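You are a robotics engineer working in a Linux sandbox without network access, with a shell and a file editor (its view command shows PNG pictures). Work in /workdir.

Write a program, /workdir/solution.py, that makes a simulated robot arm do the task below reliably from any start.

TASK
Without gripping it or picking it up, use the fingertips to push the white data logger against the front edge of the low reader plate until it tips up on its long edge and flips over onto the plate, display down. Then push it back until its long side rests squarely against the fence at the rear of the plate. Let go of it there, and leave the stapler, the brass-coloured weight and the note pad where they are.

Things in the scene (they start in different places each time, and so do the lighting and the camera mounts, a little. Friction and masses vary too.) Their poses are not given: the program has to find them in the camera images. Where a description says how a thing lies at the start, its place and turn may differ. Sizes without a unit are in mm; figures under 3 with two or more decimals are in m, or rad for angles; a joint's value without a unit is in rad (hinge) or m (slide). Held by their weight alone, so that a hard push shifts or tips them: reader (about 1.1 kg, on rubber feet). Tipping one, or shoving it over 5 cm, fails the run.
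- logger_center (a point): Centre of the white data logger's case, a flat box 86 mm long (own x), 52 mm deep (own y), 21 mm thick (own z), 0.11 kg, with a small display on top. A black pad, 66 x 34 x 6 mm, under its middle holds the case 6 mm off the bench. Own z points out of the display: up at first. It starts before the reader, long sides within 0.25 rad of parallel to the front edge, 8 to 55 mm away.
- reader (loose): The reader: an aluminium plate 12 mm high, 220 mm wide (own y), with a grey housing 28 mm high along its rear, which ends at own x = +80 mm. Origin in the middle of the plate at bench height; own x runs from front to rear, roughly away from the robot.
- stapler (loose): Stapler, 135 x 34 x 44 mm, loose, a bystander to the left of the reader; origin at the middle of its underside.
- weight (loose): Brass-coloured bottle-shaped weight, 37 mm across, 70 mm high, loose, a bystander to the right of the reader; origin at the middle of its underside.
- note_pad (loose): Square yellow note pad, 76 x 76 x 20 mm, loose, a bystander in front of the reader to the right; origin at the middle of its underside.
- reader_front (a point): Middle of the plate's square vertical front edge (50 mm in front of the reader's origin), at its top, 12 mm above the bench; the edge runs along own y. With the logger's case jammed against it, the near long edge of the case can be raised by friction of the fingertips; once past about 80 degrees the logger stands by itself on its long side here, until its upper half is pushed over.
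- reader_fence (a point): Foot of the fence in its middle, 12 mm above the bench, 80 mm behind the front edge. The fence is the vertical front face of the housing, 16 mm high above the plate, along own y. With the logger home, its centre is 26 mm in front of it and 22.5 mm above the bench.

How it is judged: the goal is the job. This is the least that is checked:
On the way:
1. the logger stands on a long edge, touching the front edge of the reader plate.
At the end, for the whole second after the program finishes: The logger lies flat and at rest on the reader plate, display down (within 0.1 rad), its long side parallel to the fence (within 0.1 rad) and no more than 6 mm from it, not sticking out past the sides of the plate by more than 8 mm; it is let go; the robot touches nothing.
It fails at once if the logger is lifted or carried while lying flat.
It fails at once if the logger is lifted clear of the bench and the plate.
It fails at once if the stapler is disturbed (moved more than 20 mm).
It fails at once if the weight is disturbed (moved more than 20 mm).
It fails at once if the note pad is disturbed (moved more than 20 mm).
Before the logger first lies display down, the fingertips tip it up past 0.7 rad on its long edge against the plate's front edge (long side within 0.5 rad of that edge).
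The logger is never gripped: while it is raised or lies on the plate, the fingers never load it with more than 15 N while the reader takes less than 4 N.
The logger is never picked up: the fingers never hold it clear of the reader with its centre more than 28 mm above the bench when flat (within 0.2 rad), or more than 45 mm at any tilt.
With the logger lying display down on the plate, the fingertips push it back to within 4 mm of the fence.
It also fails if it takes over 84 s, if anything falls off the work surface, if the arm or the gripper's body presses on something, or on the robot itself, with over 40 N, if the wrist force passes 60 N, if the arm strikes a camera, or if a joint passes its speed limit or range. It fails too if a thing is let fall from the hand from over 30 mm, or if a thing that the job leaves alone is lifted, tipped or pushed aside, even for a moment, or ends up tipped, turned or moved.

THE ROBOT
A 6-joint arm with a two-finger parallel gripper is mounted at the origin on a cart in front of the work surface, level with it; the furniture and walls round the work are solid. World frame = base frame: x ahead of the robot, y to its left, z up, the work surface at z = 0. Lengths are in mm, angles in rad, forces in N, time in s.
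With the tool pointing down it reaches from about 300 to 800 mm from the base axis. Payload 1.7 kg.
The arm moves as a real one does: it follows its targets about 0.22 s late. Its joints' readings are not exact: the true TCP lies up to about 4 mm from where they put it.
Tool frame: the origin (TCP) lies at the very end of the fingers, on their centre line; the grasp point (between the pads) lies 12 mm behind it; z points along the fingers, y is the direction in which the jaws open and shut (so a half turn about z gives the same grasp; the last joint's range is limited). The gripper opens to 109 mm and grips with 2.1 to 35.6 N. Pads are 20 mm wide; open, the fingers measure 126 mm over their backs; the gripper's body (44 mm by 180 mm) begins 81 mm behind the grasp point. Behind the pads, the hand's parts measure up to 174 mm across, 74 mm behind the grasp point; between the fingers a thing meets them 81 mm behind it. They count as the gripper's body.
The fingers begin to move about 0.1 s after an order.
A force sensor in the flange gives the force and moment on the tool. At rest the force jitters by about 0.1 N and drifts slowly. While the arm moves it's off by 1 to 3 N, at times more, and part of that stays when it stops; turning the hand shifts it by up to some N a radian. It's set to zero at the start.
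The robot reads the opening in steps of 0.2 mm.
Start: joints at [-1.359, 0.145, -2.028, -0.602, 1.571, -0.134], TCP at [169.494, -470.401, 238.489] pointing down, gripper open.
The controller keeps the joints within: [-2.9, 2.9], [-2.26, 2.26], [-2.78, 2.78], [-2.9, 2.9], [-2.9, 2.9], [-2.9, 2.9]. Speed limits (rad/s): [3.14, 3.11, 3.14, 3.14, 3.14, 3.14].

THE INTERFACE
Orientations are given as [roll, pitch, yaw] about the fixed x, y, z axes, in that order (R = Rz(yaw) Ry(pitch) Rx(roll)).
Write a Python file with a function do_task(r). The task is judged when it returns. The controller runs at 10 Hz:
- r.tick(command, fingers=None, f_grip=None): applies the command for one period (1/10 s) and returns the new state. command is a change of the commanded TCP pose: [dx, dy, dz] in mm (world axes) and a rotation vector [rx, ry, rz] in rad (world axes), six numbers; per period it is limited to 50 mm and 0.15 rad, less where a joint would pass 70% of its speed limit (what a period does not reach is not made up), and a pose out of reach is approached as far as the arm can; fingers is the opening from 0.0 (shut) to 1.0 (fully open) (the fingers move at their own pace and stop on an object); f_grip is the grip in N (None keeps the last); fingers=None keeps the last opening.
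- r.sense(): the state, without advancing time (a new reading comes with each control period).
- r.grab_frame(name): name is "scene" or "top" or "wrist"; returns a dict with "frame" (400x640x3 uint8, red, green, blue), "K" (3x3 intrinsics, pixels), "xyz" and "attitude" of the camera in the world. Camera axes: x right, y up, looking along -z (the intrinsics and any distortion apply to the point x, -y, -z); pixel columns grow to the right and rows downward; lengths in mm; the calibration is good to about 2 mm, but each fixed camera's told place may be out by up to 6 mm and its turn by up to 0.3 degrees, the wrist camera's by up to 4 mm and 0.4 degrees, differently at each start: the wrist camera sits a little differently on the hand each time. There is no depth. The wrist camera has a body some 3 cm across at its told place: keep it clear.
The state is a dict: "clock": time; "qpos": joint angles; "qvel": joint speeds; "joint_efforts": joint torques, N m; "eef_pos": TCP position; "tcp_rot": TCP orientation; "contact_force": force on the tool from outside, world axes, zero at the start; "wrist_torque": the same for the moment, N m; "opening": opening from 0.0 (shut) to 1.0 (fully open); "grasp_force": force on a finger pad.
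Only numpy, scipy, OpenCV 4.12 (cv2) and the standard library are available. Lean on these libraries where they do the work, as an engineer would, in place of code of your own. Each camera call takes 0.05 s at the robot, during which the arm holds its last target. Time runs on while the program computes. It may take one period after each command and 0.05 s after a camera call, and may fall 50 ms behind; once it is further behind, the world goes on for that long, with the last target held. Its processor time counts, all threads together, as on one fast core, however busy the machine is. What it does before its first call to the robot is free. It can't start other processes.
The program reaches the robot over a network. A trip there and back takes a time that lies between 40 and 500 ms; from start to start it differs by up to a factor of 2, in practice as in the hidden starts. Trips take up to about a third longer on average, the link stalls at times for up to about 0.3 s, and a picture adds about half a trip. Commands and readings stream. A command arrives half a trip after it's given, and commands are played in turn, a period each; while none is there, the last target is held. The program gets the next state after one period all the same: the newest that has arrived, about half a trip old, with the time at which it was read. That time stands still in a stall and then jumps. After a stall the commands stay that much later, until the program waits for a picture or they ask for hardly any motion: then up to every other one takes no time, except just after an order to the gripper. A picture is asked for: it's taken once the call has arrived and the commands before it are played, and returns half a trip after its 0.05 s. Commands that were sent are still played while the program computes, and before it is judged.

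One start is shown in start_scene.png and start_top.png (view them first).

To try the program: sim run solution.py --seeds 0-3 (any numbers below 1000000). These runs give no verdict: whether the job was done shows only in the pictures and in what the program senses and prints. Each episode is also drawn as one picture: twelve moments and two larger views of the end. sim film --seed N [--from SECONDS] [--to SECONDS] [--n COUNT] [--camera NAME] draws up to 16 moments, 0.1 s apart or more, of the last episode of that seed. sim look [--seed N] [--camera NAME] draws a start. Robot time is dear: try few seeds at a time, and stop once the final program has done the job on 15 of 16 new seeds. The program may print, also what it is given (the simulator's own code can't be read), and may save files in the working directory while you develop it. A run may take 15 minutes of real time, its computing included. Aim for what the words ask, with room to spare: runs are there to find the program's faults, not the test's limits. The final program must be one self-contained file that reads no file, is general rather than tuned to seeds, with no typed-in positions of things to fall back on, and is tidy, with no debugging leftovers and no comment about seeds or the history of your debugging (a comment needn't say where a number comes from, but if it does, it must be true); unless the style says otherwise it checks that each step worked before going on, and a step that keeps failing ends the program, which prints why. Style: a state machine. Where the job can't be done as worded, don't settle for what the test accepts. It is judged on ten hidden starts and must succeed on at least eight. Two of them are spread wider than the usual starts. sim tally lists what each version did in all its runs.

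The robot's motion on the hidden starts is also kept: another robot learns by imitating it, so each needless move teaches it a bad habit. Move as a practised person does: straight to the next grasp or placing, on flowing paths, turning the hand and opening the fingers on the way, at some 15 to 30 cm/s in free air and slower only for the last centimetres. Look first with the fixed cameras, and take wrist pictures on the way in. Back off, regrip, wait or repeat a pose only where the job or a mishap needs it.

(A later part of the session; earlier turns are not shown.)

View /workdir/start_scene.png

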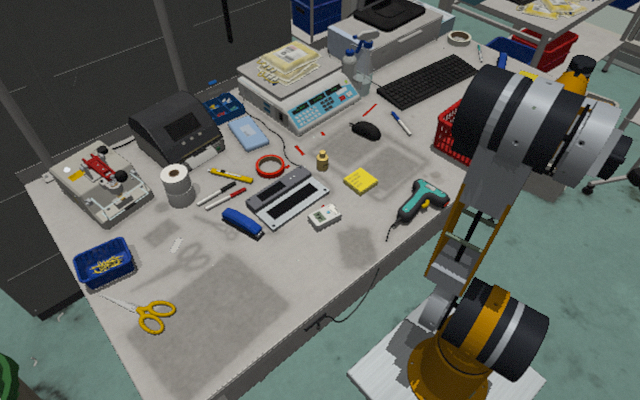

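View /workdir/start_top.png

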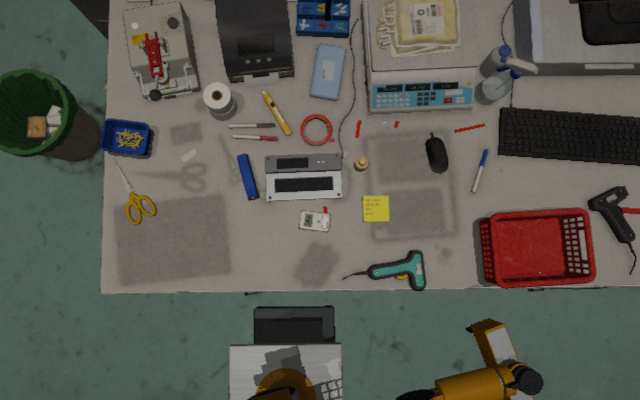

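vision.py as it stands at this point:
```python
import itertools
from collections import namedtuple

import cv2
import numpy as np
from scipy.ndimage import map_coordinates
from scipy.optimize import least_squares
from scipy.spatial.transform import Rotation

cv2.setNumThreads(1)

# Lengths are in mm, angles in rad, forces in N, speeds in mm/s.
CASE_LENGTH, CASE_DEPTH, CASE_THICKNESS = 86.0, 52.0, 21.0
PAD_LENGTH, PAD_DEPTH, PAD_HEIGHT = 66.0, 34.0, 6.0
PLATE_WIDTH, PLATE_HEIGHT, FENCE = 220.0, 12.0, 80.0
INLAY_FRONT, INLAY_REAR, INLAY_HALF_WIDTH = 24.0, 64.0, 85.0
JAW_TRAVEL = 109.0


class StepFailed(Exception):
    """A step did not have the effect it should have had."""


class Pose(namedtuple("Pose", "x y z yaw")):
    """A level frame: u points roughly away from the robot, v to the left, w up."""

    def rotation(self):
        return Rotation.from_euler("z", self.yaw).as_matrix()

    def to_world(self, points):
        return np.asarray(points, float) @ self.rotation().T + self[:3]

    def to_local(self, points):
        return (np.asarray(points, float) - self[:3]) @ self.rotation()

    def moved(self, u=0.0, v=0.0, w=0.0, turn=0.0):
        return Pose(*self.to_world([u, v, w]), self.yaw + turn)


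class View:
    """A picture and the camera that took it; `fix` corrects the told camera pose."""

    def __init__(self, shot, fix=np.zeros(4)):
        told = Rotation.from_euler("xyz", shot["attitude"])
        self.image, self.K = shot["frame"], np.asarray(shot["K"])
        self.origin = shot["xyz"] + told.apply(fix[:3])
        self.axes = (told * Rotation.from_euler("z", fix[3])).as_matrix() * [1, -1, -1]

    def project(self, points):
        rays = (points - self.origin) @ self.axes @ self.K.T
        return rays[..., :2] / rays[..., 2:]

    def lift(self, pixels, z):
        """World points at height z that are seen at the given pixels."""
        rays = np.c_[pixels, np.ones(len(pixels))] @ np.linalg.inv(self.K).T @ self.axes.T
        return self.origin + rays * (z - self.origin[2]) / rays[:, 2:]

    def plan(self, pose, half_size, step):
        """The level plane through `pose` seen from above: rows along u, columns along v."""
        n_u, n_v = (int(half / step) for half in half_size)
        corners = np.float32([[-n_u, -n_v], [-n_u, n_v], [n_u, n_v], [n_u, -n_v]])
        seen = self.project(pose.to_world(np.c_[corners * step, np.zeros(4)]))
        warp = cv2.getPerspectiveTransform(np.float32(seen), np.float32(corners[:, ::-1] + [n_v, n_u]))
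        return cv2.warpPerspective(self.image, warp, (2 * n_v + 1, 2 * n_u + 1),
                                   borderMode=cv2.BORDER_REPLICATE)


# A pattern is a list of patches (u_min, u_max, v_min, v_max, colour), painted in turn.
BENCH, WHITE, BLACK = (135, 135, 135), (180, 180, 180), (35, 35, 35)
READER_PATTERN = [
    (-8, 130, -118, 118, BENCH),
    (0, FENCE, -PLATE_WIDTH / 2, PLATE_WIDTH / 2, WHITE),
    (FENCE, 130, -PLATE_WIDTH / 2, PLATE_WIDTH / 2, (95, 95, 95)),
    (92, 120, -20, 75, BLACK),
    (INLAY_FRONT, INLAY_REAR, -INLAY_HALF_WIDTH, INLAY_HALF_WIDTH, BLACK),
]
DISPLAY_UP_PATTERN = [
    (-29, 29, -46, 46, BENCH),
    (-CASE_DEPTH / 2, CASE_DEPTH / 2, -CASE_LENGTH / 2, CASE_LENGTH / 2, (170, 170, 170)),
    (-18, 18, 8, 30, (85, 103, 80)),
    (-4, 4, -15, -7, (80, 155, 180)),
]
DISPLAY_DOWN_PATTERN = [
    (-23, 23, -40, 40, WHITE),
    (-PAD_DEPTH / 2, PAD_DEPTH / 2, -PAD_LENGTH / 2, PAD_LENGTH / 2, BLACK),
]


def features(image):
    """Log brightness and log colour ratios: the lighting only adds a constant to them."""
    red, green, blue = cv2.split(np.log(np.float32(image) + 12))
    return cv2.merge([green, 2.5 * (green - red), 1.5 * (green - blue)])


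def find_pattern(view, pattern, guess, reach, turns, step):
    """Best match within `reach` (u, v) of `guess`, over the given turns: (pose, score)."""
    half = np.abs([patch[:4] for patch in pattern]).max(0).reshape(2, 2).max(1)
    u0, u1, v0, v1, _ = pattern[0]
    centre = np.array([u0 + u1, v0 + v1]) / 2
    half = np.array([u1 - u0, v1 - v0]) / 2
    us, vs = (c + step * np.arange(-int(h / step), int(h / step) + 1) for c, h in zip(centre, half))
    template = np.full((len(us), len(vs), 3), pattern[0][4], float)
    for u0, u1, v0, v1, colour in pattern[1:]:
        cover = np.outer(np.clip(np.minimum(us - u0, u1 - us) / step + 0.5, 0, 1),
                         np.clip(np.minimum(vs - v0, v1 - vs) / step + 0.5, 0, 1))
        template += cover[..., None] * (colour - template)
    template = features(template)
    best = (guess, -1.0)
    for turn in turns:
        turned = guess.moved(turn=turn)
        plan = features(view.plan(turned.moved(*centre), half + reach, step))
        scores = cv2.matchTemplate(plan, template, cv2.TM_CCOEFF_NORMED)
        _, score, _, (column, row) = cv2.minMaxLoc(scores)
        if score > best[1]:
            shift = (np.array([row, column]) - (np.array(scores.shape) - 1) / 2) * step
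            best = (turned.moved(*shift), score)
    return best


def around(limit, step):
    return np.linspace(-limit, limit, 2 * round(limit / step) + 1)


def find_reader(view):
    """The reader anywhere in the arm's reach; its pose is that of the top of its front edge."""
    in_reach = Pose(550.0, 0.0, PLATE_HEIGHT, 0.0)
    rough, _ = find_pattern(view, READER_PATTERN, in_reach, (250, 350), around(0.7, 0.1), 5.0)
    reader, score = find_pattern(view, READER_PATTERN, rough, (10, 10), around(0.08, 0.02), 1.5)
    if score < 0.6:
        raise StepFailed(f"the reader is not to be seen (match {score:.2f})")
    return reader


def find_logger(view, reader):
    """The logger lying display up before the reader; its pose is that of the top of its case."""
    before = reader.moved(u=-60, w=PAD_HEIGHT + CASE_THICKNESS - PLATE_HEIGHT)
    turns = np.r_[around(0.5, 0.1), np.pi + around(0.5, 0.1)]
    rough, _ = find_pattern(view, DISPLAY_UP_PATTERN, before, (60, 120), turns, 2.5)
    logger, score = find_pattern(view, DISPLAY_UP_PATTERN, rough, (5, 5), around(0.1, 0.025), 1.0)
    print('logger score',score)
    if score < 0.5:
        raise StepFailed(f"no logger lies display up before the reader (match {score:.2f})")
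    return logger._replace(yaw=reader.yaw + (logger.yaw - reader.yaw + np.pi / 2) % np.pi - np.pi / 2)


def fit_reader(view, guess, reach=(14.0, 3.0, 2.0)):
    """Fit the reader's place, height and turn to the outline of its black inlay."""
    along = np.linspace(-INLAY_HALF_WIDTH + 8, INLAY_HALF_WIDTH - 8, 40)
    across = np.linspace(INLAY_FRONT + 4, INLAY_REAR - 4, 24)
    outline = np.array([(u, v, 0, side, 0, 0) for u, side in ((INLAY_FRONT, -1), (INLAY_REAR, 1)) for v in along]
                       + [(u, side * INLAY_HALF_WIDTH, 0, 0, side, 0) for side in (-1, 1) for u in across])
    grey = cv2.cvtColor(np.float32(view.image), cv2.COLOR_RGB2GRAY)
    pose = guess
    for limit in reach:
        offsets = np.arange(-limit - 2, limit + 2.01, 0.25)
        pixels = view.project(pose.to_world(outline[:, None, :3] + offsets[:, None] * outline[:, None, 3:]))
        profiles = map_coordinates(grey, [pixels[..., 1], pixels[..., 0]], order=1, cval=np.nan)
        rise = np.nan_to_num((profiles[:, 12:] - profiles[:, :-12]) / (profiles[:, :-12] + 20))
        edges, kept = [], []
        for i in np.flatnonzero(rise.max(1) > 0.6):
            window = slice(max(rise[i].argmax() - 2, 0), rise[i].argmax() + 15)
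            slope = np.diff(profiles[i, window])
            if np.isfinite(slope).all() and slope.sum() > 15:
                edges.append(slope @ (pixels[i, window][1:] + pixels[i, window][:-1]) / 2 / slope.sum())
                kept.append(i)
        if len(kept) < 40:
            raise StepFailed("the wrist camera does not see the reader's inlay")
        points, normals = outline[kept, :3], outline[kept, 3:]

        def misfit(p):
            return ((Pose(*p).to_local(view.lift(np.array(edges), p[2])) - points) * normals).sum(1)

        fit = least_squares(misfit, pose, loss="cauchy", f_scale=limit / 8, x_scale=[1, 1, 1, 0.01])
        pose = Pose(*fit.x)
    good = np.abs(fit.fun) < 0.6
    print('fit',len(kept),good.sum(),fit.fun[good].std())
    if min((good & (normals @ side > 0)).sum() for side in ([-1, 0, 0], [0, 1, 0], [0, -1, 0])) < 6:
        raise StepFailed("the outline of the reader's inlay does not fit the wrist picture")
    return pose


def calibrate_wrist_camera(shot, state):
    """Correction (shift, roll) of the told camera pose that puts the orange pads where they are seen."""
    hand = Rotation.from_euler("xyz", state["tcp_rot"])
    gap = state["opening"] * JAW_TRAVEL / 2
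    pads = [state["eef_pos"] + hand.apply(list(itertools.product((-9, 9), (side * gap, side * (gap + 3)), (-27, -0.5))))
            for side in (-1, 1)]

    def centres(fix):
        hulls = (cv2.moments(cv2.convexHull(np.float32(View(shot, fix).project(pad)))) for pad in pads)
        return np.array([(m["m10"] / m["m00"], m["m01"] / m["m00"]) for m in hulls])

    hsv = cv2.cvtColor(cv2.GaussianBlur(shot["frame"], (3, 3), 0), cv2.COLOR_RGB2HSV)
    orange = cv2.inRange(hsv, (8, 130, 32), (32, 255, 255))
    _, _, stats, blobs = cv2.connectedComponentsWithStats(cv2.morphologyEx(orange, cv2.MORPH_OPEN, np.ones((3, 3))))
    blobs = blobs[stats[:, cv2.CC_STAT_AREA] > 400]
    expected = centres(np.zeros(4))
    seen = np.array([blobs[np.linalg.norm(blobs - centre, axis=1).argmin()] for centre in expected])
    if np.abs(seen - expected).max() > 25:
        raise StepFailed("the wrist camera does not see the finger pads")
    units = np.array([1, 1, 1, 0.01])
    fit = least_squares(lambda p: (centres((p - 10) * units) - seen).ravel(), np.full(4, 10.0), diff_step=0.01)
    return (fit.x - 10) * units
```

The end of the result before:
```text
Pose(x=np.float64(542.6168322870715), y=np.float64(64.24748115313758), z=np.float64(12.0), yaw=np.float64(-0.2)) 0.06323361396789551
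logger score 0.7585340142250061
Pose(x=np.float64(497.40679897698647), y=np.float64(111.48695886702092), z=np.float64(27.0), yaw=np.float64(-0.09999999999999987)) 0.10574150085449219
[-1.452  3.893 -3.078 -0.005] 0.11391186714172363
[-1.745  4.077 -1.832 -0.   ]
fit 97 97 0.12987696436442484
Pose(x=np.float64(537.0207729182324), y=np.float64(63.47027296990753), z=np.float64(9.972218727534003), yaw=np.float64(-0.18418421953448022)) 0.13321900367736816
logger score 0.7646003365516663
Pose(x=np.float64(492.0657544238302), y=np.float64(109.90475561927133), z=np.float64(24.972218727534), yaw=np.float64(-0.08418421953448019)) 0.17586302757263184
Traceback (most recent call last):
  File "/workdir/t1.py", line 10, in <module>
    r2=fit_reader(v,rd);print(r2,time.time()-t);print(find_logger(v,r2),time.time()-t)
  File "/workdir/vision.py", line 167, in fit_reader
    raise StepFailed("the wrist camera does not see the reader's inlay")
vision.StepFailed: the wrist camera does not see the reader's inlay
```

```bash
cd /workdir; cat > rec.py <<'E'

_task = do_task
def do_task(r):
    import pickle, traceback
    np.set_printoptions(precision=2, suppress=True, linewidth=200)
    class Rec:
        def __init__(s): s.log=[]; s.shots=[]; s.P=np.array(r.sense()['eef_pos'],float); s.s0=r.sense(); s.extra={}
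        def sense(s): return r.sense()
        def tick(s,c,fingers=None,f_grip=None):
            st=r.tick(c,fingers=fingers,f_grip=f_grip); s.P=s.P+np.array(c[:3]); s.log.append((s.P,st)); return st
        def grab_frame(s,n):
            f=r.grab_frame(n); s.shots.append((n,f,r.sense(),len(s.log))); return f
    rec=Rec()
    try: _task(rec)
    except Exception: print(traceback.format_exc())
    key='%d'%(abs(rec.shots[0][1]['xyz'][0])*1000%100000)
    print('KEY',key)
    pickle.dump((rec.s0,rec.log,rec.shots,rec.extra),open(f'd/{key}.pkl','wb'))
E
cat > ex2_body.py <<'E'

def do_task(r):
    s=r.sense(); P=np.array(s['eef_pos'],float); R=Rotation.from_euler('xyz',s['tcp_rot']); print(P)
    top=View(r.grab_frame('top')); rd=find_reader(top); lg=find_logger(top,rd)
    fix=calibrate_wrist_camera(r.grab_frame('wrist'),r.sense()); print('fix',fix,rd,lg)
    def go(p,n,Rn=None,f=None,smooth=True):
        nonlocal P,R
        Rn=R if Rn is None else Rn
        p=np.array(p,float); d=p-P; w=(Rn*R.inv()).as_rotvec(); u0=0
        for i in range(1,n+1):
            t=i/n; u=t*t*(3-2*t) if smooth else t
            s=r.tick(list(d*(u-u0))+list(w*(u-u0)),fingers=f); u0=u
        P=p;R=Rn; return s
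    down=lambda yaw:Rotation.from_euler('xyz',[np.pi,0,yaw])
    l=rd.to_local(lg[:3])
    go(rd.to_world([-62,l[1],85]),30,down(rd.yaw),0.33); go(P,3)
    v=View(r.grab_frame('wrist'),fix); rd=fit_reader(v,rd); lg=find_logger(v,rd); print(rd,lg)
    l=rd.to_local(lg[:3]); B=rd.moved(v=l[1],w=-12); r.extra['B']=B
    go(B.to_world([l[0]-52,0,45]),8,down(rd.yaw)); go(B.to_world([l[0]-52,0,4]),8); go(P,8)
    bias=np.array(r.sense()['eef_pos'])-P; print('bias',bias)
    F=lambda:np.array(r.sense()['contact_force'])@B.rotation()
    f0=F()
    for i in range(60):
        go(P+[0,0,-0.15],1)
        if F()[2]-f0[2]>3: break
    zb=r.sense()['eef_pos'][2]; print('bench at',zb,'vision',B.z, 'err',zb-B.z)
    B=B._replace(z=zb); r.extra['B']=B
    go(B.to_world([l[0]-52,0,3])-bias,5)
    go(B.to_world([-66,0,3])-bias,15); go(P,4)
    v=View(r.grab_frame('wrist'),fix)
    try: print(B.to_local(fit_reader(v,rd)[:3]), B.to_local(find_logger(v,rd)[:3]))
    except StepFailed as e: print(e)
    f0=F(); u=-66
    for i in range(70):
        u+=0.15; go(B.to_world([u,0,3])-bias,1)
        if F()[0]-f0[0]<-3: break
    go(P,5)
    uj=B.to_local(r.sense()['eef_pos'])[0]; print('jam',uj,u,F()-f0)
    for th in np.radians(np.arange(1,66,1.0)):
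        go(B.to_world([u+52-52*np.cos(th)-7*np.sin(th),0,3+52*np.sin(th)+7-7*np.cos(th)])-bias,1)
    for i in range(45):
        go(P+B.rotation()@[1.5,0,0.25 if i<20 else 0],1)
    go(P+B.rotation()@[-40,0,30],10); go(P,4)
    v=View(r.grab_frame('wrist'),fix)
    try: print(B.to_local(fit_reader(v,rd)[:3]))
    except StepFailed as e: print(e)
E
cat vision.py ex2_body.py rec.py > ex2.py; sim run ex2.py --seeds 1
cat > show.py <<'E'
import sys,pickle,numpy as np
from vision import Pose
import __main__; __main__.Pose=Pose
np.set_printoptions(precision=2,suppress=True,linewidth=200,floatmode='fixed')
s0,log,shots,ex=pickle.load(open(f'd/{sys.argv[1]}.pkl','rb')); B=Pose(*ex['B'])
a,b=float(sys.argv[2]),float(sys.argv[3])
for p,s in log[::int(sys.argv[4]) if len(sys.argv)>4 else 1]:
    if a<=s['clock']<=b: print('%.2f'%s['clock'],B.to_local(p),B.to_local(s['eef_pos']),s['contact_force']@B.rotation())
E
```

```text
seed 1: ran (29.97 s, 0.28 s of it while the program computed)
  peaks (forces smoothed over 0.04 s; joint_speed as a share of its limit): {'wrist_N': 16.97, 'joint_speed': 0.26}
  printed:
    [ 169.4  -469.95  237.66]
    logger score 0.7760266661643982
    fix [ 2.36  3.25 -2.86 -0.  ] Pose(x=np.float64(564.4471276905371), y=np.float64(87.58548158965428), z=np.float64(12.0), yaw=np.float64(0.17999999999999994)) Pose(x=np.float64(502.06605762920816), y=np.float64(72.6270223339103), z=np.float64(27.0), yaw=np.float64(0.1299999999999999))
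    fit 128 128 0.10991568151757868
    logger score 0.5157402753829956
    Pose(x=np.float64(568.9122306877096), y=np.float64(78.07457990921223), z=np.float64(9.351014640376484), yaw=np.float64(0.19173510658118018)) Pose(x=np.float64(506.56972996137563), y=np.float64(63.375091306472925), z=np.float64(24.351014640376484), yaw=np.float64(0.14173510658118005))
    bias [ 0.14 -0.47  1.01]
    bench at -1.0417311233561106 vision -2.6489853596235147 err 1.607254236267404
    fit 81 81 0.1242411053931648
    logger score 0.5881450176239014
    [-0.2   2.49 10.18] [-29.03   1.53  25.39]
    jam -61.51722412228522 -60.59999999999996 [-8.75  0.24  5.95]
    fit 104 104 0.10520750481108321
    [ 0.6   1.49 10.36]
    KEY 16930
seed 1 drawn, picture: /workdir/pics/film_2_1.png
1 run
```

```bash
cd /workdir; python3 show.py 16930 15 29; sim film --seed 1 --from 17 --to 28.5 --n 16 --camera wrist
```

View /workdir/pics/film_2_1.png

```text
picture: /workdir/pics/part_0_1.png
Traceback (most recent call last):
  File "/workdir/show.py", line 5, in <module>
    s0,log,shots,ex=pickle.load(open(f'd/{sys.argv[1]}.pkl','rb')); B=Pose(*ex['B'])
                    ~~~~~~~~~~~^^^^^^^^^^^^^^^^^^^^^^^^^^^^^^^^^^^
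ModuleNotFoundError: No module named 'program'
```

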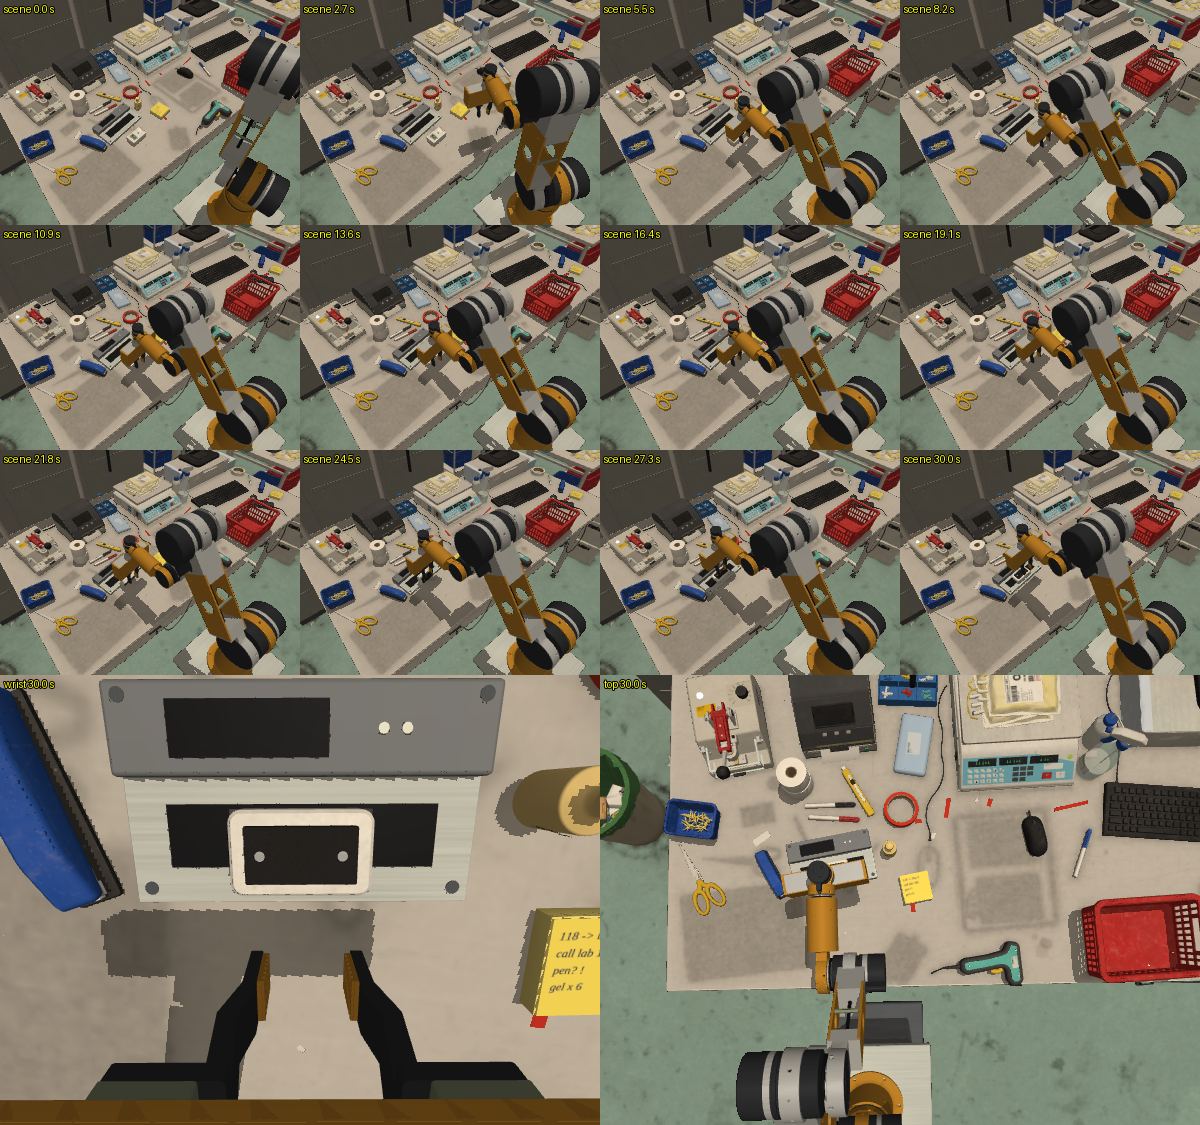

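```bash
cd /workdir; sed -i 's/^import __main__.*/import vision; sys.modules["program"]=vision/' show.py; python3 show.py 16930 15.5 28.5
```

View /workdir/pics/part_0_1.png

```text
15.53 [-60.64   0.49   1.99] [-61.51   0.03   2.67] [-4.76  4.87  4.77]
15.66 [-60.64   0.49   1.99] [-61.52   0.04   2.61] [-6.39  4.78  6.04]
15.75 [-60.64   0.49   1.99] [-61.49   0.03   2.59] [-7.74  4.98  6.82]
15.86 [-60.64   0.49   1.99] [-61.50   0.05   2.56] [-7.80  5.11  6.73]
15.95 [-60.64   0.49   1.99] [-61.52   0.05   2.54] [-7.81  4.82  6.85]
16.05 [-60.76   0.49   2.90] [-61.51   0.05   2.55] [-7.59  5.00  6.87]
16.17 [-60.86   0.49   3.81] [-61.51   0.04   2.54] [-7.57  4.86  6.96]
16.26 [-60.94   0.49   4.72] [-61.50   0.04   2.56] [-7.76  4.75  6.96]
16.36 [-61.01   0.49   5.63] [-61.54   0.10   2.37] [-0.99  4.57  1.30]
16.46 [-61.06   0.49   6.55] [-61.68   0.15   2.15] [ 1.66  4.72 -0.18]
16.57 [-61.09   0.49   7.46] [-61.61   0.15   2.83] [ 1.32  4.97 -0.51]
16.66 [-61.11   0.49   8.38] [-61.49   0.11   4.14] [-3.41  6.11 -0.78]
16.77 [-61.11   0.49   9.29] [-61.16   0.01   5.66] [-4.98  5.50 -1.22]
16.86 [-61.10   0.49  10.21] [-60.85  -0.03   6.76] [-4.70  6.34 -1.32]
16.97 [-61.07   0.49  11.12] [-60.69  -0.07   7.86] [-4.66  5.37 -0.84]
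17.06 [-61.02   0.49  12.04] [-60.69  -0.08   8.74] [-4.46  5.36 -0.50]
17.17 [-60.96   0.49  12.95] [-60.66  -0.07   9.77] [-4.35  6.07 -0.37]
17.26 [-60.89   0.49  13.86] [-60.60  -0.07  10.65] [-4.62  5.78 -0.69]
17.36 [-60.79   0.49  14.77] [-60.55  -0.10  11.58] [-3.61  5.59 -1.12]
17.46 [-60.68   0.49  15.68] [-60.45  -0.13  12.55] [-3.84  5.87 -0.16]
17.52 [-60.56   0.49  16.59] [-60.39  -0.12  13.09] [-3.85  5.58 -0.65]
17.64 [-60.42   0.49  17.50] [-60.27  -0.14  14.26] [-4.30  6.37 -0.66]
17.73 [-60.26   0.49  18.40] [-60.17  -0.16  15.12] [-3.90  6.68 -0.39]
17.86 [-60.09   0.49  19.30] [-60.01  -0.16  16.30] [-2.99  6.77  0.42]
17.96 [-59.90   0.49  20.19] [-59.85  -0.07  17.28] [-3.56  5.74 -0.65]
18.06 [-59.70   0.49  21.09] [-59.71  -0.07  18.23] [-2.28  5.33 -0.21]
18.13 [-59.48   0.49  21.98] [-59.58  -0.09  19.00] [-2.10  5.07  0.01]
18.27 [-59.25   0.49  22.86] [-59.26  -0.11  20.60] [-1.53  4.69 -0.06]
18.36 [-59.00   0.49  23.74] [-59.01  -0.11  21.70] [-1.10  5.21  0.15]
18.45 [-58.73   0.49  24.62] [-58.89  -0.09  22.63] [-0.63  5.35 -0.29]
18.56 [-58.45   0.49  25.49] [-58.79  -0.07  23.62] [ 1.20  4.71 -1.18]
18.65 [-58.15   0.49  26.36] [-58.89  -0.02  24.25] [ 1.92  5.03 -0.86]
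18.76 [-57.84   0.49  27.22] [-59.05   0.07  24.95] [ 2.13  4.24 -1.08]
18.87 [-57.52   0.49  28.07] [-59.18   0.14  25.64] [ 2.10  4.41 -0.66]
18.97 [-57.18   0.49  28.92] [-59.34   0.24  26.27] [ 2.01  4.09 -0.86]
19.06 [-56.82   0.49  29.77] [-59.46   0.31  26.84] [ 1.57  4.27 -1.32]
19.16 [-56.45   0.49  30.61] [-58.95   0.28  27.74] [-0.52  4.68 -0.22]
19.25 [-56.07   0.49  31.44] [-58.56   0.25  28.53] [-1.25  4.74  0.93]
19.37 [-55.67   0.49  32.26] [-58.04   0.23  29.56] [-2.55  5.05  0.66]
19.46 [-55.26   0.49  33.08] [-57.74   0.23  30.31] [-3.29  4.68  1.18]
19.56 [-54.83   0.49  33.89] [-57.39   0.23  31.14] [-4.01  4.84  1.32]
19.66 [-54.39   0.49  34.69] [-57.04   0.21  31.96] [-5.02  5.39  2.04]
19.76 [-53.93   0.49  35.49] [-56.65   0.22  32.78] [-5.11  5.17  1.64]
19.83 [-53.46   0.49  36.27] [-56.37   0.22  33.37] [-5.23  4.83  1.70]
19.97 [-52.98   0.49  37.05] [-55.83   0.20  34.45] [-5.24  5.42  2.62]
20.05 [-52.48   0.49  37.82] [-55.49   0.22  35.11] [-6.31  5.13  2.56]
20.17 [-51.97   0.49  38.58] [-54.98   0.19  36.03] [-6.27  5.59  2.97]
20.26 [-51.45   0.49  39.33] [-54.57   0.21  36.74] [-6.81  5.18  3.16]
20.36 [-50.91   0.49  40.07] [-54.09   0.20  37.54] [-7.57  5.82  3.40]
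20.47 [-50.36   0.49  40.81] [-53.58   0.20  38.38] [-7.06  4.79  4.10]
20.57 [-49.80   0.49  41.53] [-53.08   0.17  39.15] [-7.44  4.56  5.30]
20.66 [-49.23   0.49  42.24] [-52.59   0.18  39.87] [-8.26  3.87  6.02]
20.77 [-48.64   0.49  42.95] [-52.00   0.15  40.71] [-9.27  4.47  7.04]
20.86 [-48.04   0.49  43.64] [-51.48   0.16  41.41] [-9.54  4.60  6.31]
20.96 [-47.43   0.49  44.32] [-50.90   0.13  42.19] [-9.61  5.35  7.22]
21.06 [-46.81   0.49  44.99] [-50.28   0.13  42.98] [-10.28   4.66   8.57]
21.15 [-46.17   0.49  45.65] [-49.70   0.14  43.68] [-10.33   4.65   7.95]
21.26 [-45.53   0.49  46.30] [-48.97   0.11  44.54] [-10.75   5.60   9.32]
21.35 [-44.87   0.49  46.94] [-48.32   0.09  45.28] [-11.60   5.57  10.37]
21.46 [-44.20   0.49  47.57] [-46.34  -0.01  46.58] [-0.85  6.03  2.31]
21.57 [-43.53   0.49  48.18] [-45.57  -0.02  47.11] [0.16 4.97 1.57]
21.66 [-42.84   0.49  48.79] [-45.07  -0.01  47.57] [-0.04  5.16  1.48]
21.77 [-42.14   0.49  49.38] [-44.37  -0.02  48.22] [0.91 5.07 1.17]
21.86 [-41.43   0.49  49.95] [-43.75  -0.03  48.78] [0.45 5.74 1.63]
21.97 [-40.71   0.49  50.52] [-43.06  -0.00  49.38] [-0.02  4.99  0.15]
22.07 [-39.98   0.49  51.07] [-42.34  -0.01  49.99] [1.56 4.89 0.62]
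22.15 [-39.24   0.49  51.61] [-41.78  -0.01  50.46] [0.88 5.00 0.71]
22.26 [-38.49   0.49  52.14] [-41.01   0.01  51.08] [1.57 4.84 0.53]
22.35 [-37.73   0.49  52.66] [-40.36  -0.00  51.58] [1.26 4.74 0.97]
22.45 [-36.96   0.49  53.16] [-39.65   0.02  52.09] [1.08 4.75 0.18]
22.54 [-35.46   0.49  53.41] [-38.96   0.01  52.60] [1.41 5.26 0.85]
22.65 [-33.96   0.49  53.66] [-38.15   0.01  53.16] [0.93 5.13 0.44]
22.76 [-32.46   0.49  53.91] [-37.21   0.02  53.69] [1.80 4.60 0.56]
22.87 [-30.96   0.49  54.16] [-35.81   0.04  54.26] [2.18 5.29 0.57]
22.96 [-29.46   0.49  54.41] [-34.39   0.01  54.88] [1.68 5.82 0.88]
23.07 [-27.96   0.49  54.66] [-32.61  -0.02  55.68] [1.52 6.35 0.64]
23.15 [-26.46   0.49  54.91] [-31.20  -0.06  56.32] [1.40 5.22 0.19]
23.26 [-24.96   0.49  55.16] [-29.39  -0.12  57.16] [ 2.31  5.07 -0.13]
23.36 [-23.46   0.49  55.41] [-27.87  -0.12  57.39] [1.51 5.17 0.35]
23.46 [-21.96   0.49  55.66] [-26.73  -0.07  56.82] [1.88 5.38 0.18]
23.54 [-20.46   0.49  55.91] [-25.74  -0.03  56.44] [1.98 5.80 0.19]
23.67 [-18.96   0.49  56.16] [-24.00   0.01  56.36] [1.80 4.98 0.10]
23.77 [-17.46   0.49  56.41] [-22.51   0.03  56.53] [ 2.03  4.87 -0.07]
23.86 [-15.96   0.49  56.66] [-21.17   0.05  56.69] [1.81 4.92 0.06]
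23.96 [-14.46   0.49  56.91] [-19.69   0.01  56.91] [ 2.05  5.23 -0.20]
24.07 [-12.96   0.49  57.16] [-18.11   0.03  57.14] [ 1.17  4.86 -0.22]
24.16 [-11.46   0.49  57.41] [-16.73   0.05  57.35] [0.90 5.30 1.08]
24.25 [-9.96  0.49 57.66] [-15.12  -0.02  57.87] [-0.18  5.41  4.47]
24.33 [-8.46  0.49 57.91] [-13.62  -0.04  58.41] [-0.79  5.17  5.68]
24.46 [-6.96  0.49 58.16] [-11.32  -0.08  59.24] [-1.44  5.44  7.47]
24.56 [-5.46  0.49 58.16] [-9.52 -0.13 59.83] [-0.83  5.76  8.31]
24.66 [-3.96  0.49 58.16] [-7.77 -0.15 60.36] [-0.60  5.90  8.46]
24.77 [-2.46  0.49 58.16] [-5.90 -0.19 60.84] [-0.23  5.55  9.36]
24.86 [-0.96  0.49 58.16] [-4.29 -0.22 61.17] [-0.26  4.81 10.57]
24.96 [ 0.54  0.49 58.16] [-2.51 -0.25 61.53] [ 0.77  6.13 10.00]
25.07 [ 2.04  0.49 58.16] [-0.63 -0.28 61.81] [ 0.54  5.52 10.76]
25.16 [ 3.54  0.49 58.16] [ 0.93 -0.32 62.00] [ 1.07  5.96 11.31]
25.27 [ 5.04  0.49 58.16] [ 2.71 -0.34 62.15] [ 1.33  5.86 11.44]
25.36 [ 6.54  0.49 58.16] [ 4.19 -0.36 62.25] [ 1.76  6.18 10.26]
25.46 [ 8.04  0.49 58.16] [ 5.73 -0.38 62.29] [ 1.80  5.36 10.60]
25.54 [ 9.54  0.49 58.16] [ 7.03 -0.39 62.33] [2.19 5.22 9.66]
25.67 [11.04  0.49 58.16] [ 8.91 -0.43 62.31] [3.21 5.32 9.88]
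25.76 [12.54  0.49 58.16] [10.22 -0.42 62.22] [3.16 5.14 9.44]
25.87 [14.04  0.49 58.16] [11.80 -0.44 62.15] [2.92 5.75 8.54]
25.97 [15.54  0.49 58.16] [13.18 -0.45 62.02] [3.96 4.90 8.39]
26.06 [17.04  0.49 58.16] [14.43 -0.44 61.87] [4.29 3.81 7.27]
26.16 [18.54  0.49 58.16] [15.77 -0.45 61.69] [2.59 4.70 6.71]
26.27 [20.04  0.49 58.16] [17.19 -0.44 61.46] [3.89 4.20 6.12]
26.34 [21.54  0.49 58.16] [18.16 -0.44 61.28] [4.27 4.69 5.30]
26.47 [23.04  0.49 58.16] [19.76 -0.41 60.97] [3.28 4.19 4.20]
26.56 [24.54  0.49 58.16] [20.80 -0.39 60.62] [3.39 3.60 4.77]
26.66 [26.04  0.49 58.16] [22.00 -0.38 60.29] [4.10 3.15 5.42]
26.77 [27.54  0.49 58.16] [23.22 -0.36 59.86] [3.83 2.66 5.71]
26.80 [29.04  0.49 58.16] [23.62 -0.34 59.75] [3.60 2.52 5.49]
26.96 [30.54  0.49 58.16] [25.40 -0.19 59.09] [3.56 3.27 3.43]
27.05 [29.42  0.49 59.00] [26.26 -0.04 58.73] [3.75 3.62 3.75]
27.14 [26.38  0.49 61.28] [26.72  0.17 58.38] [3.25 4.01 1.66]
27.26 [21.90  0.49 64.64] [27.17  0.50 57.57] [ 1.76  4.66 -0.33]
27.35 [16.46  0.49 68.72] [28.15  0.50 57.65] [1.95 5.18 0.54]
27.46 [10.54  0.49 73.16] [28.45  0.46 57.88] [ 1.84  5.27 -0.24]
27.55 [ 4.62  0.49 77.60] [27.86  0.57 58.93] [ 2.66  4.88 -0.33]
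27.66 [-0.82  0.49 81.68] [23.42  1.29 62.06] [ 2.40  4.45 -0.58]
27.76 [-5.30  0.49 85.04] [18.19  2.08 66.40] [ 2.69  5.04 -0.13]
27.86 [-8.34  0.49 87.32] [12.39  1.83 70.90] [ 3.34  5.64 -0.20]
27.97 [-9.46  0.49 88.16] [ 6.59  1.03 76.13] [2.85 5.48 0.09]
28.06 [-9.46  0.49 88.16] [ 1.92  0.55 80.23] [ 2.76  5.00 -0.51]
28.16 [-9.46  0.49 88.16] [-2.58  0.26 83.94] [ 2.74  5.59 -0.47]
28.26 [-9.46  0.49 88.16] [-5.96  0.10 86.64] [2.36 4.88 0.20]
28.35 [-9.46  0.49 88.16] [-7.79  0.05 88.04] [3.25 4.63 0.13]
```

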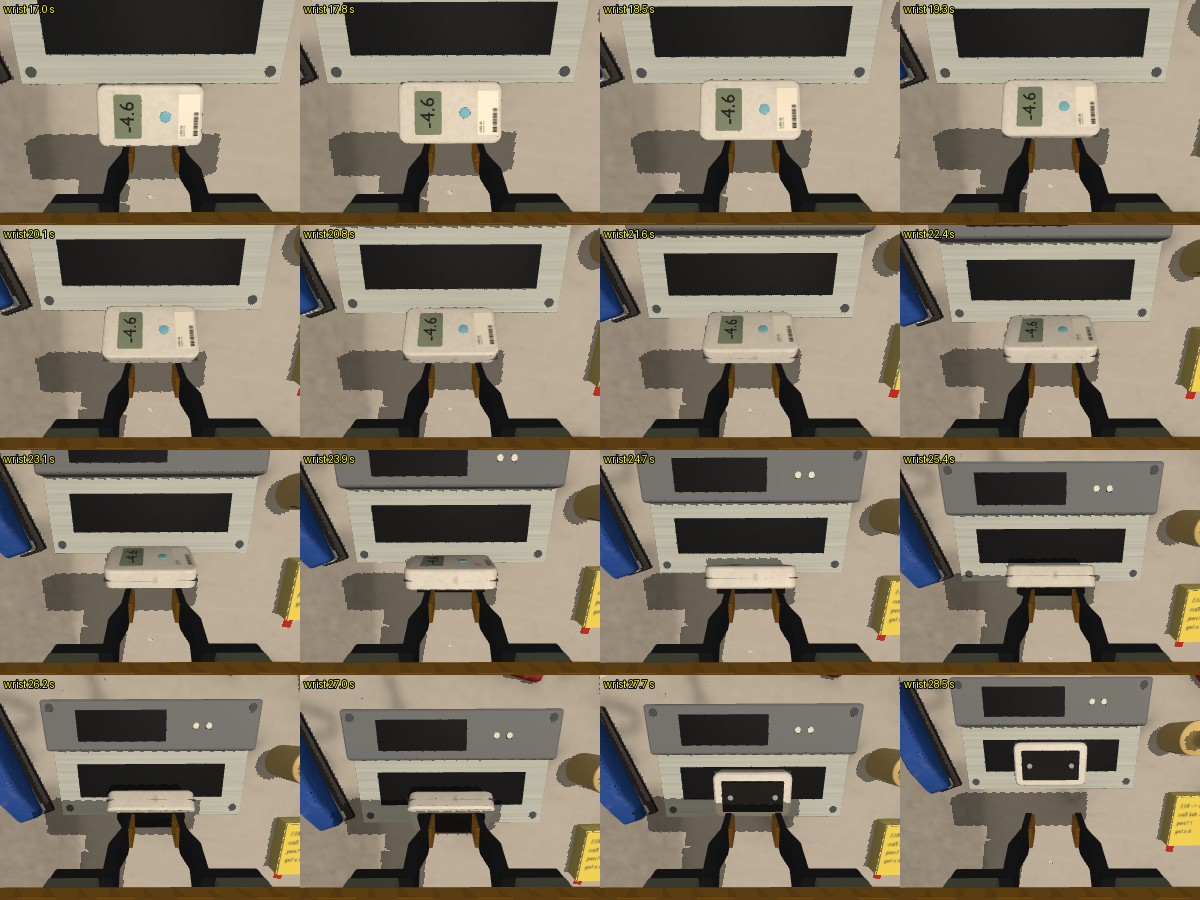

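```bash
cd /workdir; cat > motion.py <<'E'


class Arm:
    """Streams tool targets to the robot and keeps the newest readings."""

    def __init__(self, robot):
        self.robot = robot
        self.state = robot.sense()
        self.target = np.array(self.state["eef_pos"], float)
        self.attitude = Rotation.from_euler("xyz", self.state["tcp_rot"])
        self.forces = deque([self.state["contact_force"]], maxlen=5)

    @property
    def position(self):
        return np.asarray(self.state["eef_pos"])

    def force(self, samples=5):
        return np.mean(list(self.forces)[-samples:], axis=0)

    def step(self, target, turn=np.zeros(3), fingers=None):
        self.state = self.robot.tick([*(target - self.target), *turn], fingers=fingers)
        self.target = np.array(target, float)
        self.attitude = Rotation.from_rotvec(turn) * self.attitude
        self.forces.append(self.state["contact_force"])

    def follow(self, waypoints, yaw=None, fingers=None, start_speed=0.0, end_speed=0.0):
        """Flow through (point, speed) waypoints, rounding corners and turning the hand on the way."""
        corners = np.array([[*self.target, waypoints[0][1]]] + [[*p, speed] for p, speed in waypoints])
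        legs = np.linalg.norm(np.diff(corners[:, :3], axis=0), axis=1) + 1e-6
        path = [corners[:1]]
        for i in range(1, len(corners) - 1):
            cut = 0.45 * min(legs[i - 1], legs[i])
            ends = [corners[i] + (corners[j] - corners[i]) * cut / legs[min(i, j)] for j in (i - 1, i + 1)]
            path.append(BPoly(np.array([ends[0], corners[i], ends[1]])[:, None], [0, 1])(np.linspace(0, 1, 12)))
        path = np.vstack(path + [corners[-1:]])
        knots = np.r_[0, np.cumsum(np.linalg.norm(np.diff(path[:, :3], axis=0), axis=1) + 1e-6)]
        along = interp1d(knots, path, axis=0)

        distance = np.linspace(0, knots[-1], 300)
        limit = np.r_[start_speed, along(distance[1:-1])[:, 3], end_speed]
        speed = np.sqrt((limit ** 2 + 2 * ACCELERATION * np.abs(distance - distance[:, None])).min(1))
        time = np.r_[0, np.cumsum(2 * np.diff(distance) / (speed[1:] + speed[:-1]))]
        ticks = np.interp(np.linspace(0, time[-1], int(time[-1] / PERIOD) + 2), time, distance)

        turn = np.zeros(3)
        if yaw is not None:
            turn = (Rotation.from_euler("xyz", [np.pi, 0, yaw]) * self.attitude.inv()).as_rotvec()
        for before, now in zip(ticks, ticks[1:]):
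            self.step(along(now)[:3], turn * (now - before) / knots[-1], fingers)


class Job:
    """The state machine. Each state is a method that returns the next state, or None at the end."""

    def __init__(self, robot):
        self.robot = robot
        self.arm = Arm(robot)
        self.tries = Counter()
        self.camera_fix = self.reader = self.logger = None
        self.lane = None      # frame on the bench under the front edge, where the logger is flipped
        self.unloaded = None  # force reading with nothing pressing on the fingers
        self.contact = None   # TCP in the lane's frame when a push met resistance

    def run(self):
        state = self.survey
        try:
            while state:
                print(state.__name__, round(self.arm.state['clock'],1)) #DBG
                self.tries[state.__name__] += 1
                if self.tries[state.__name__] > MAX_TRIES:
                    raise StepFailed(f"step '{state.__name__}' keeps failing")
                state = state()
        except StepFailed as reason:
            print(f"Stopped: {reason}.")

    def wrist_view(self):
        view = View(self.robot.grab_frame("wrist"), self.camera_fix)
        self.reader = fit_reader(view, self.reader)
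        print(' reader',np.array(self.reader)*[1,1,1,1000]) #DBG
        return view

    def load(self, samples=2):
        """The force with which the fingers press, in the lane's axes."""
        return (self.unloaded - self.arm.force(samples)) @ self.lane.rotation()

    def creep_until_blocked(self, expected):
        """Push slowly along the lane until the logger is stopped; False if it gives way instead."""
        self.unloaded = self.arm.force()
        ahead = self.lane.rotation()[:, 0] * CREEP_SPEED * PERIOD
        while self.lane.to_local(self.arm.target)[0] < expected + CREEP_OVERRUN:
            self.arm.step(self.arm.target + ahead)
            self.contact = self.lane.to_local(self.arm.position)
            if self.contact[0] < expected - CREEP_MARGIN:
                self.unloaded = self.arm.force()
            elif self.load()[0] > BLOCKED_FORCE:
                print(' blocked',self.contact,expected,self.load()) #DBG
                return True
        return False

    def survey(self):
        """Find the things from above, then bring the wrist camera over them."""
        top = View(self.robot.grab_frame("top"))
        self.camera_fix = calibrate_wrist_camera(self.robot.grab_frame("wrist"), self.robot.sense())
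        self.reader = find_reader(top)
        u, v, _ = self.reader.to_local(find_logger(top, self.reader)[:3])
        lookout = self.reader.to_world([max(u - 50, -90), v, 70])
        self.arm.follow([(lookout, TRAVEL_SPEED)], self.reader.yaw, FINGER_SPREAD)
        self.logger = find_logger(self.wrist_view(), self.reader)
        return self.jam

    def jam(self):
        """Come down behind the logger and push it squarely against the plate's front edge."""
        u, v, _ = self.reader.to_local(self.logger[:3])
        skew = self.logger.yaw - self.reader.yaw
        print(' logger',u,v,skew) #DBG
        self.lane = self.reader.moved(v=np.clip(v, -LANE_LIMIT, LANE_LIMIT), w=-PLATE_HEIGHT)
        side = v - np.clip(v, -LANE_LIMIT, LANE_LIMIT)
        behind = u - CASE_DEPTH / 2 - FINGER_HALF_WIDTH - 30 * abs(skew) - 10
        jammed = -CASE_DEPTH - FINGER_HALF_WIDTH
        self.descend(behind,side,jammed) #DBG
        return self.tip_up if self.creep_until_blocked(jammed) else self.inspect

    def descend(self,behind,side,jammed):
        self.arm.follow([(self.lane.to_world([behind - 3, side, 45]), APPROACH_SPEED),
                         (self.lane.to_world([behind, side, TIP_HEIGHT + 12]), 70),
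                         (self.lane.to_world([behind, side, TIP_HEIGHT]), PUSH_SPEED),
                         (self.lane.to_world([jammed - 10, 0, TIP_HEIGHT]), PUSH_SPEED),
                         (self.lane.to_world([jammed - CREEP_MARGIN, 0, TIP_HEIGHT]), 15)],
                        self.reader.yaw, end_speed=CREEP_SPEED)

    def tip_up(self):
        """Roll the logger up round the plate's top edge, keeping it lightly pressed against it."""
        start = np.array([self.contact[0], 0, TIP_HEIGHT])
        corner = np.array([-CASE_DEPTH, 0, PAD_HEIGHT - PLATE_HEIGHT])
        pivot = start - corner
        tilts, squeezes, pressed = [0.0], [PRELOAD], []
        while tilts[-1] < UPRIGHT:
            # Readings are old: compare the force with the squeeze ordered for the tilt at which it was read.
            radius = self.lane.to_local(self.arm.position) - pivot
            read_tilt = np.arctan2(radius[2], -radius[0]) - np.arctan2(corner[2], -corner[0])
            force = -self.load() @ radius / np.linalg.norm(radius)
            squeeze = squeezes[-1]
            if read_tilt > 0.06:
                wanted = np.interp(read_tilt, tilts, squeezes) + (PINCH_FORCE - force) / ARM_STIFFNESS
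                squeeze += np.clip(0.3 * (wanted - squeeze), -0.4, 0.2)
            if 0.55 < read_tilt < 0.85:
                pressed.append(force)
            tilts.append(tilts[-1] + TIP_RATE * PERIOD)
            squeezes.append(np.clip(squeeze, -3.0, 4.0))
            radius = Rotation.from_euler("y", tilts[-1]).apply(corner) * (1 - squeezes[-1] / CASE_DEPTH)
            self.robot.extra.setdefault('arc',[]).append((self.arm.state['clock'],np.degrees(read_tilt),force,np.degrees(tilts[-1]),squeezes[-1])) #DBG
            self.arm.step(self.lane.to_world(pivot + radius))
        return self.push_over

    def push_over(self):
        """Push the standing logger's top edge on, clear of the step of its pad, until it falls."""
        edge = self.contact[0] + CASE_DEPTH
        self.arm.follow([(self.lane.to_world([edge - 6, 0, 59.5]), 20),
                         (self.lane.to_world([edge + 5, 0, 63]), 30),
                         (self.lane.to_world([edge + 22, 0, 64]), 50)], start_speed=15)
        return self.inspect

    def inspect(self):
        """Draw back and see how the logger lies."""
        here = self.lane.to_local(self.arm.target)
        self.arm.follow([(self.lane.to_world([-25, 0, 62]), APPROACH_SPEED)])
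        view = self.wrist_view()
        on_plate = self.reader.moved(u=35, v=self.reader.to_local(self.lane[:3])[1], w=CASE_THICKNESS + PAD_HEIGHT / 2)
        self.logger, score = find_pattern(view, DISPLAY_DOWN_PATTERN, on_plate, (40, 30), around(0.3, 0.03), 1.0)
        print(' down',self.reader.to_local(self.logger[:3]),self.logger.yaw-self.reader.yaw,score) #DBG
        if score < 0.7:
            raise StepFailed("not flipped")
        return self.push_home

    def push_home(self):
        """Come down behind the flipped logger and push it back to the fence."""
        u, v, _ = self.reader.to_local(self.logger[:3])
        self.lane = self.reader.moved(v=v, w=-PLATE_HEIGHT)
        behind = u - CASE_DEPTH / 2 - FINGER_HALF_WIDTH - 30 * abs(self.logger.yaw - self.reader.yaw) - 10
        home = FENCE - CASE_DEPTH - FINGER_HALF_WIDTH
        height = PLATE_HEIGHT + 6
        self.arm.follow([(self.lane.to_world([behind, 0, height + 14]), APPROACH_SPEED),
                         (self.lane.to_world([behind, 0, height]), PUSH_SPEED),
                         (self.lane.to_world([home - 8, 0, height]), PUSH_SPEED),
                         (self.lane.to_world([home - CREEP_MARGIN, 0, height]), 15)],
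                        self.reader.yaw, end_speed=CREEP_SPEED)
        self.creep_until_blocked(home)
        return self.let_go

    def let_go(self):
        """Leave the logger and check that it is home."""
        self.arm.follow([(self.arm.target + self.lane.rotation() @ [-14, 0, 3], 80),
                         (self.lane.to_world([-5, 0, 70]), APPROACH_SPEED)])
        view = self.wrist_view()
        on_plate = self.reader.moved(u=35, v=self.reader.to_local(self.lane[:3])[1], w=CASE_THICKNESS + PAD_HEIGHT / 2)
        self.logger, score = find_pattern(view, DISPLAY_DOWN_PATTERN, on_plate, (40, 30), around(0.3, 0.03), 1.0)
        print(' down',self.reader.to_local(self.logger[:3]),self.logger.yaw-self.reader.yaw,score) #DBG


def do_task(r):
    Job(r).run()
E
python3 - <<'E'
s=open('vision.py').read()
s=s.replace("from collections import namedtuple","from collections import Counter, deque, namedtuple").replace("from scipy.ndimage","from scipy.interpolate import BPoly, interp1d\nfrom scipy.ndimage")
s=s.replace("JAW_TRAVEL = 109.0\n","""JAW_TRAVEL, FINGER_HALF_WIDTH = 109.0, 9.7

PERIOD = 0.1
ACCELERATION = 400.0
TRAVEL_SPEED, APPROACH_SPEED, PUSH_SPEED, CREEP_SPEED = 280.0, 160.0, 45.0, 2.0
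CREEP_MARGIN, CREEP_OVERRUN = 2.0, 5.0
BLOCKED_FORCE = 2.5
FINGER_SPREAD = 0.33
LANE_LIMIT = 60.0
TIP_HEIGHT = 2.2
TIP_RATE, UPRIGHT = 0.27, 1.35
PINCH_FORCE, ARM_STIFFNESS, PRELOAD = 5.5, 4.0, 1.2
MAX_TRIES = 4
""").replace("    half = np.abs([patch[:4] for patch in pattern]).max(0).reshape(2, 2).max(1)\n","")
s=s.replace("print('logger score',score)","print(' logger score',round(score,2)) #DBG").replace("print('fit',len(kept),good.sum(),fit.fun[good].std())","print(' fit',len(kept),good.sum(),fit.fun[good].std().round(2)) #DBG")
open('vision.py','w').write(s)
E
cat > touch.py <<'E'

_desc=Job.descend
def _touch(self,behind,side,jammed):
    a=self.arm; print(' fix',self.camera_fix)
    a.follow([(self.lane.to_world([behind-3,side,45]),160),(self.lane.to_world([behind-3,side,3.5]),50)])
    for i in range(5): a.step(a.target)
    f0=a.force()
    for i in range(60):
        a.step(a.target+[0,0,-0.15])
        if a.force(1)[2]-f0[2]>3: break
    e=a.position[2]-self.lane.z; print(' BENCH ERR',round(e,2))
    self.lane=self.lane.moved(w=e); self.robot.extra['B']=tuple(self.lane)
    a.follow([(self.lane.to_world([behind-3,side,16]),50)])
    a.follow([(self.lane.to_world([behind, side, TIP_HEIGHT]), PUSH_SPEED),
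                         (self.lane.to_world([jammed - 10, 0, TIP_HEIGHT]), PUSH_SPEED),
                         (self.lane.to_world([jammed - CREEP_MARGIN, 0, TIP_HEIGHT]), 15)],
                        self.reader.yaw, end_speed=CREEP_SPEED)
Job.descend=_touch
E
cat vision.py motion.py touch.py rec.py > ex3.py; sim run ex3.py --seeds 2-4
```

```text
seed 2: ran (21.97 s, 0.38 s of it while the program computed)
  peaks (forces smoothed over 0.04 s; joint_speed as a share of its limit): {'wrist_N': 15.21, 'joint_speed': 0.22}
  printed:
    survey 0.0
     logger score 0.71
     fit 79 79 0.04
     reader [ 577.74   35.53    9.01 -150.87]
     logger score 0.59
    jam 3.7
     logger -50.40860537583067 59.75969725962814 -0.22499999999999967
     fix [-1.14  4.31 -1.51  0.  ]
     BENCH ERR 1.99
    inspect 13.1
     fit 128 128 0.09
     reader [ 591.66   39.11    9.39 -214.7 ]
     down [43.   49.17 24.  ] 0.0 0.8049392700195312
    push_home 14.1
    let_go 19.2
     fit 128 128 0.1
     reader [ 591.06   38.39    9.29 -215.01]
     down [48.   48.01 24.  ] 0.0 0.742106020450592
    KEY 3202
seed 3: ran (4.74 s, 0.23 s of it while the program computed)
  peaks (forces smoothed over 0.04 s; joint_speed as a share of its limit): {'wrist_N': 0.41, 'joint_speed': 0.2}
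  printed:
    survey 0.0
     logger score 0.79
     fit 66 61 0.17
     reader [522.   -80.7    9.47  44.49]
     logger score 0.49
    Stopped: no logger lies display up before the reader (match 0.49).
    KEY 18452
seed 4: ran (24.01 s, 0.36 s of it while the program computed)
  peaks (forces smoothed over 0.04 s; joint_speed as a share of its limit): {'wrist_N': 16.64, 'joint_speed': 0.21}
  printed:
    survey 0.0
     logger score 0.81
     fit 60 60 0.13
     reader [ 573.27    0.36    9.29 -154.48]
     logger score 0.77
    jam 3.4
     logger -57.08178484270519 -5.744241410707924 -0.14999999999999986
     fix [-0.38  0.14  0.13 -0.  ]
     BENCH ERR 1.67
     blocked [-61.33  -0.39   2.94] -61.7 [ 3.03 -0.69 -2.18]
    tip_up 11.0
    push_over 16.1
    inspect 17.6
     fit 82 81 0.13
     reader [ 573.78   -1.22    9.27 -154.03]
     down [41.   -1.27 24.  ] 0.0 0.9550560712814331
    push_home 18.3
     blocked [18.61  0.01 18.69] 18.3 [ 3.75 -1.09 -2.85]
    let_go 21.4
     fit 82 81 0.14
     reader [ 573.8    -1.46    9.25 -155.69]
     down [54.   -0.03 24.  ] 0.0 0.962838351726532
    KEY 19120
seed 2 drawn, picture: /workdir/pics/film_5_2.png
seed 3 drawn, picture: /workdir/pics/film_5_3.png
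seed 4 drawn, picture: /workdir/pics/film_5_4.png
3 run
```

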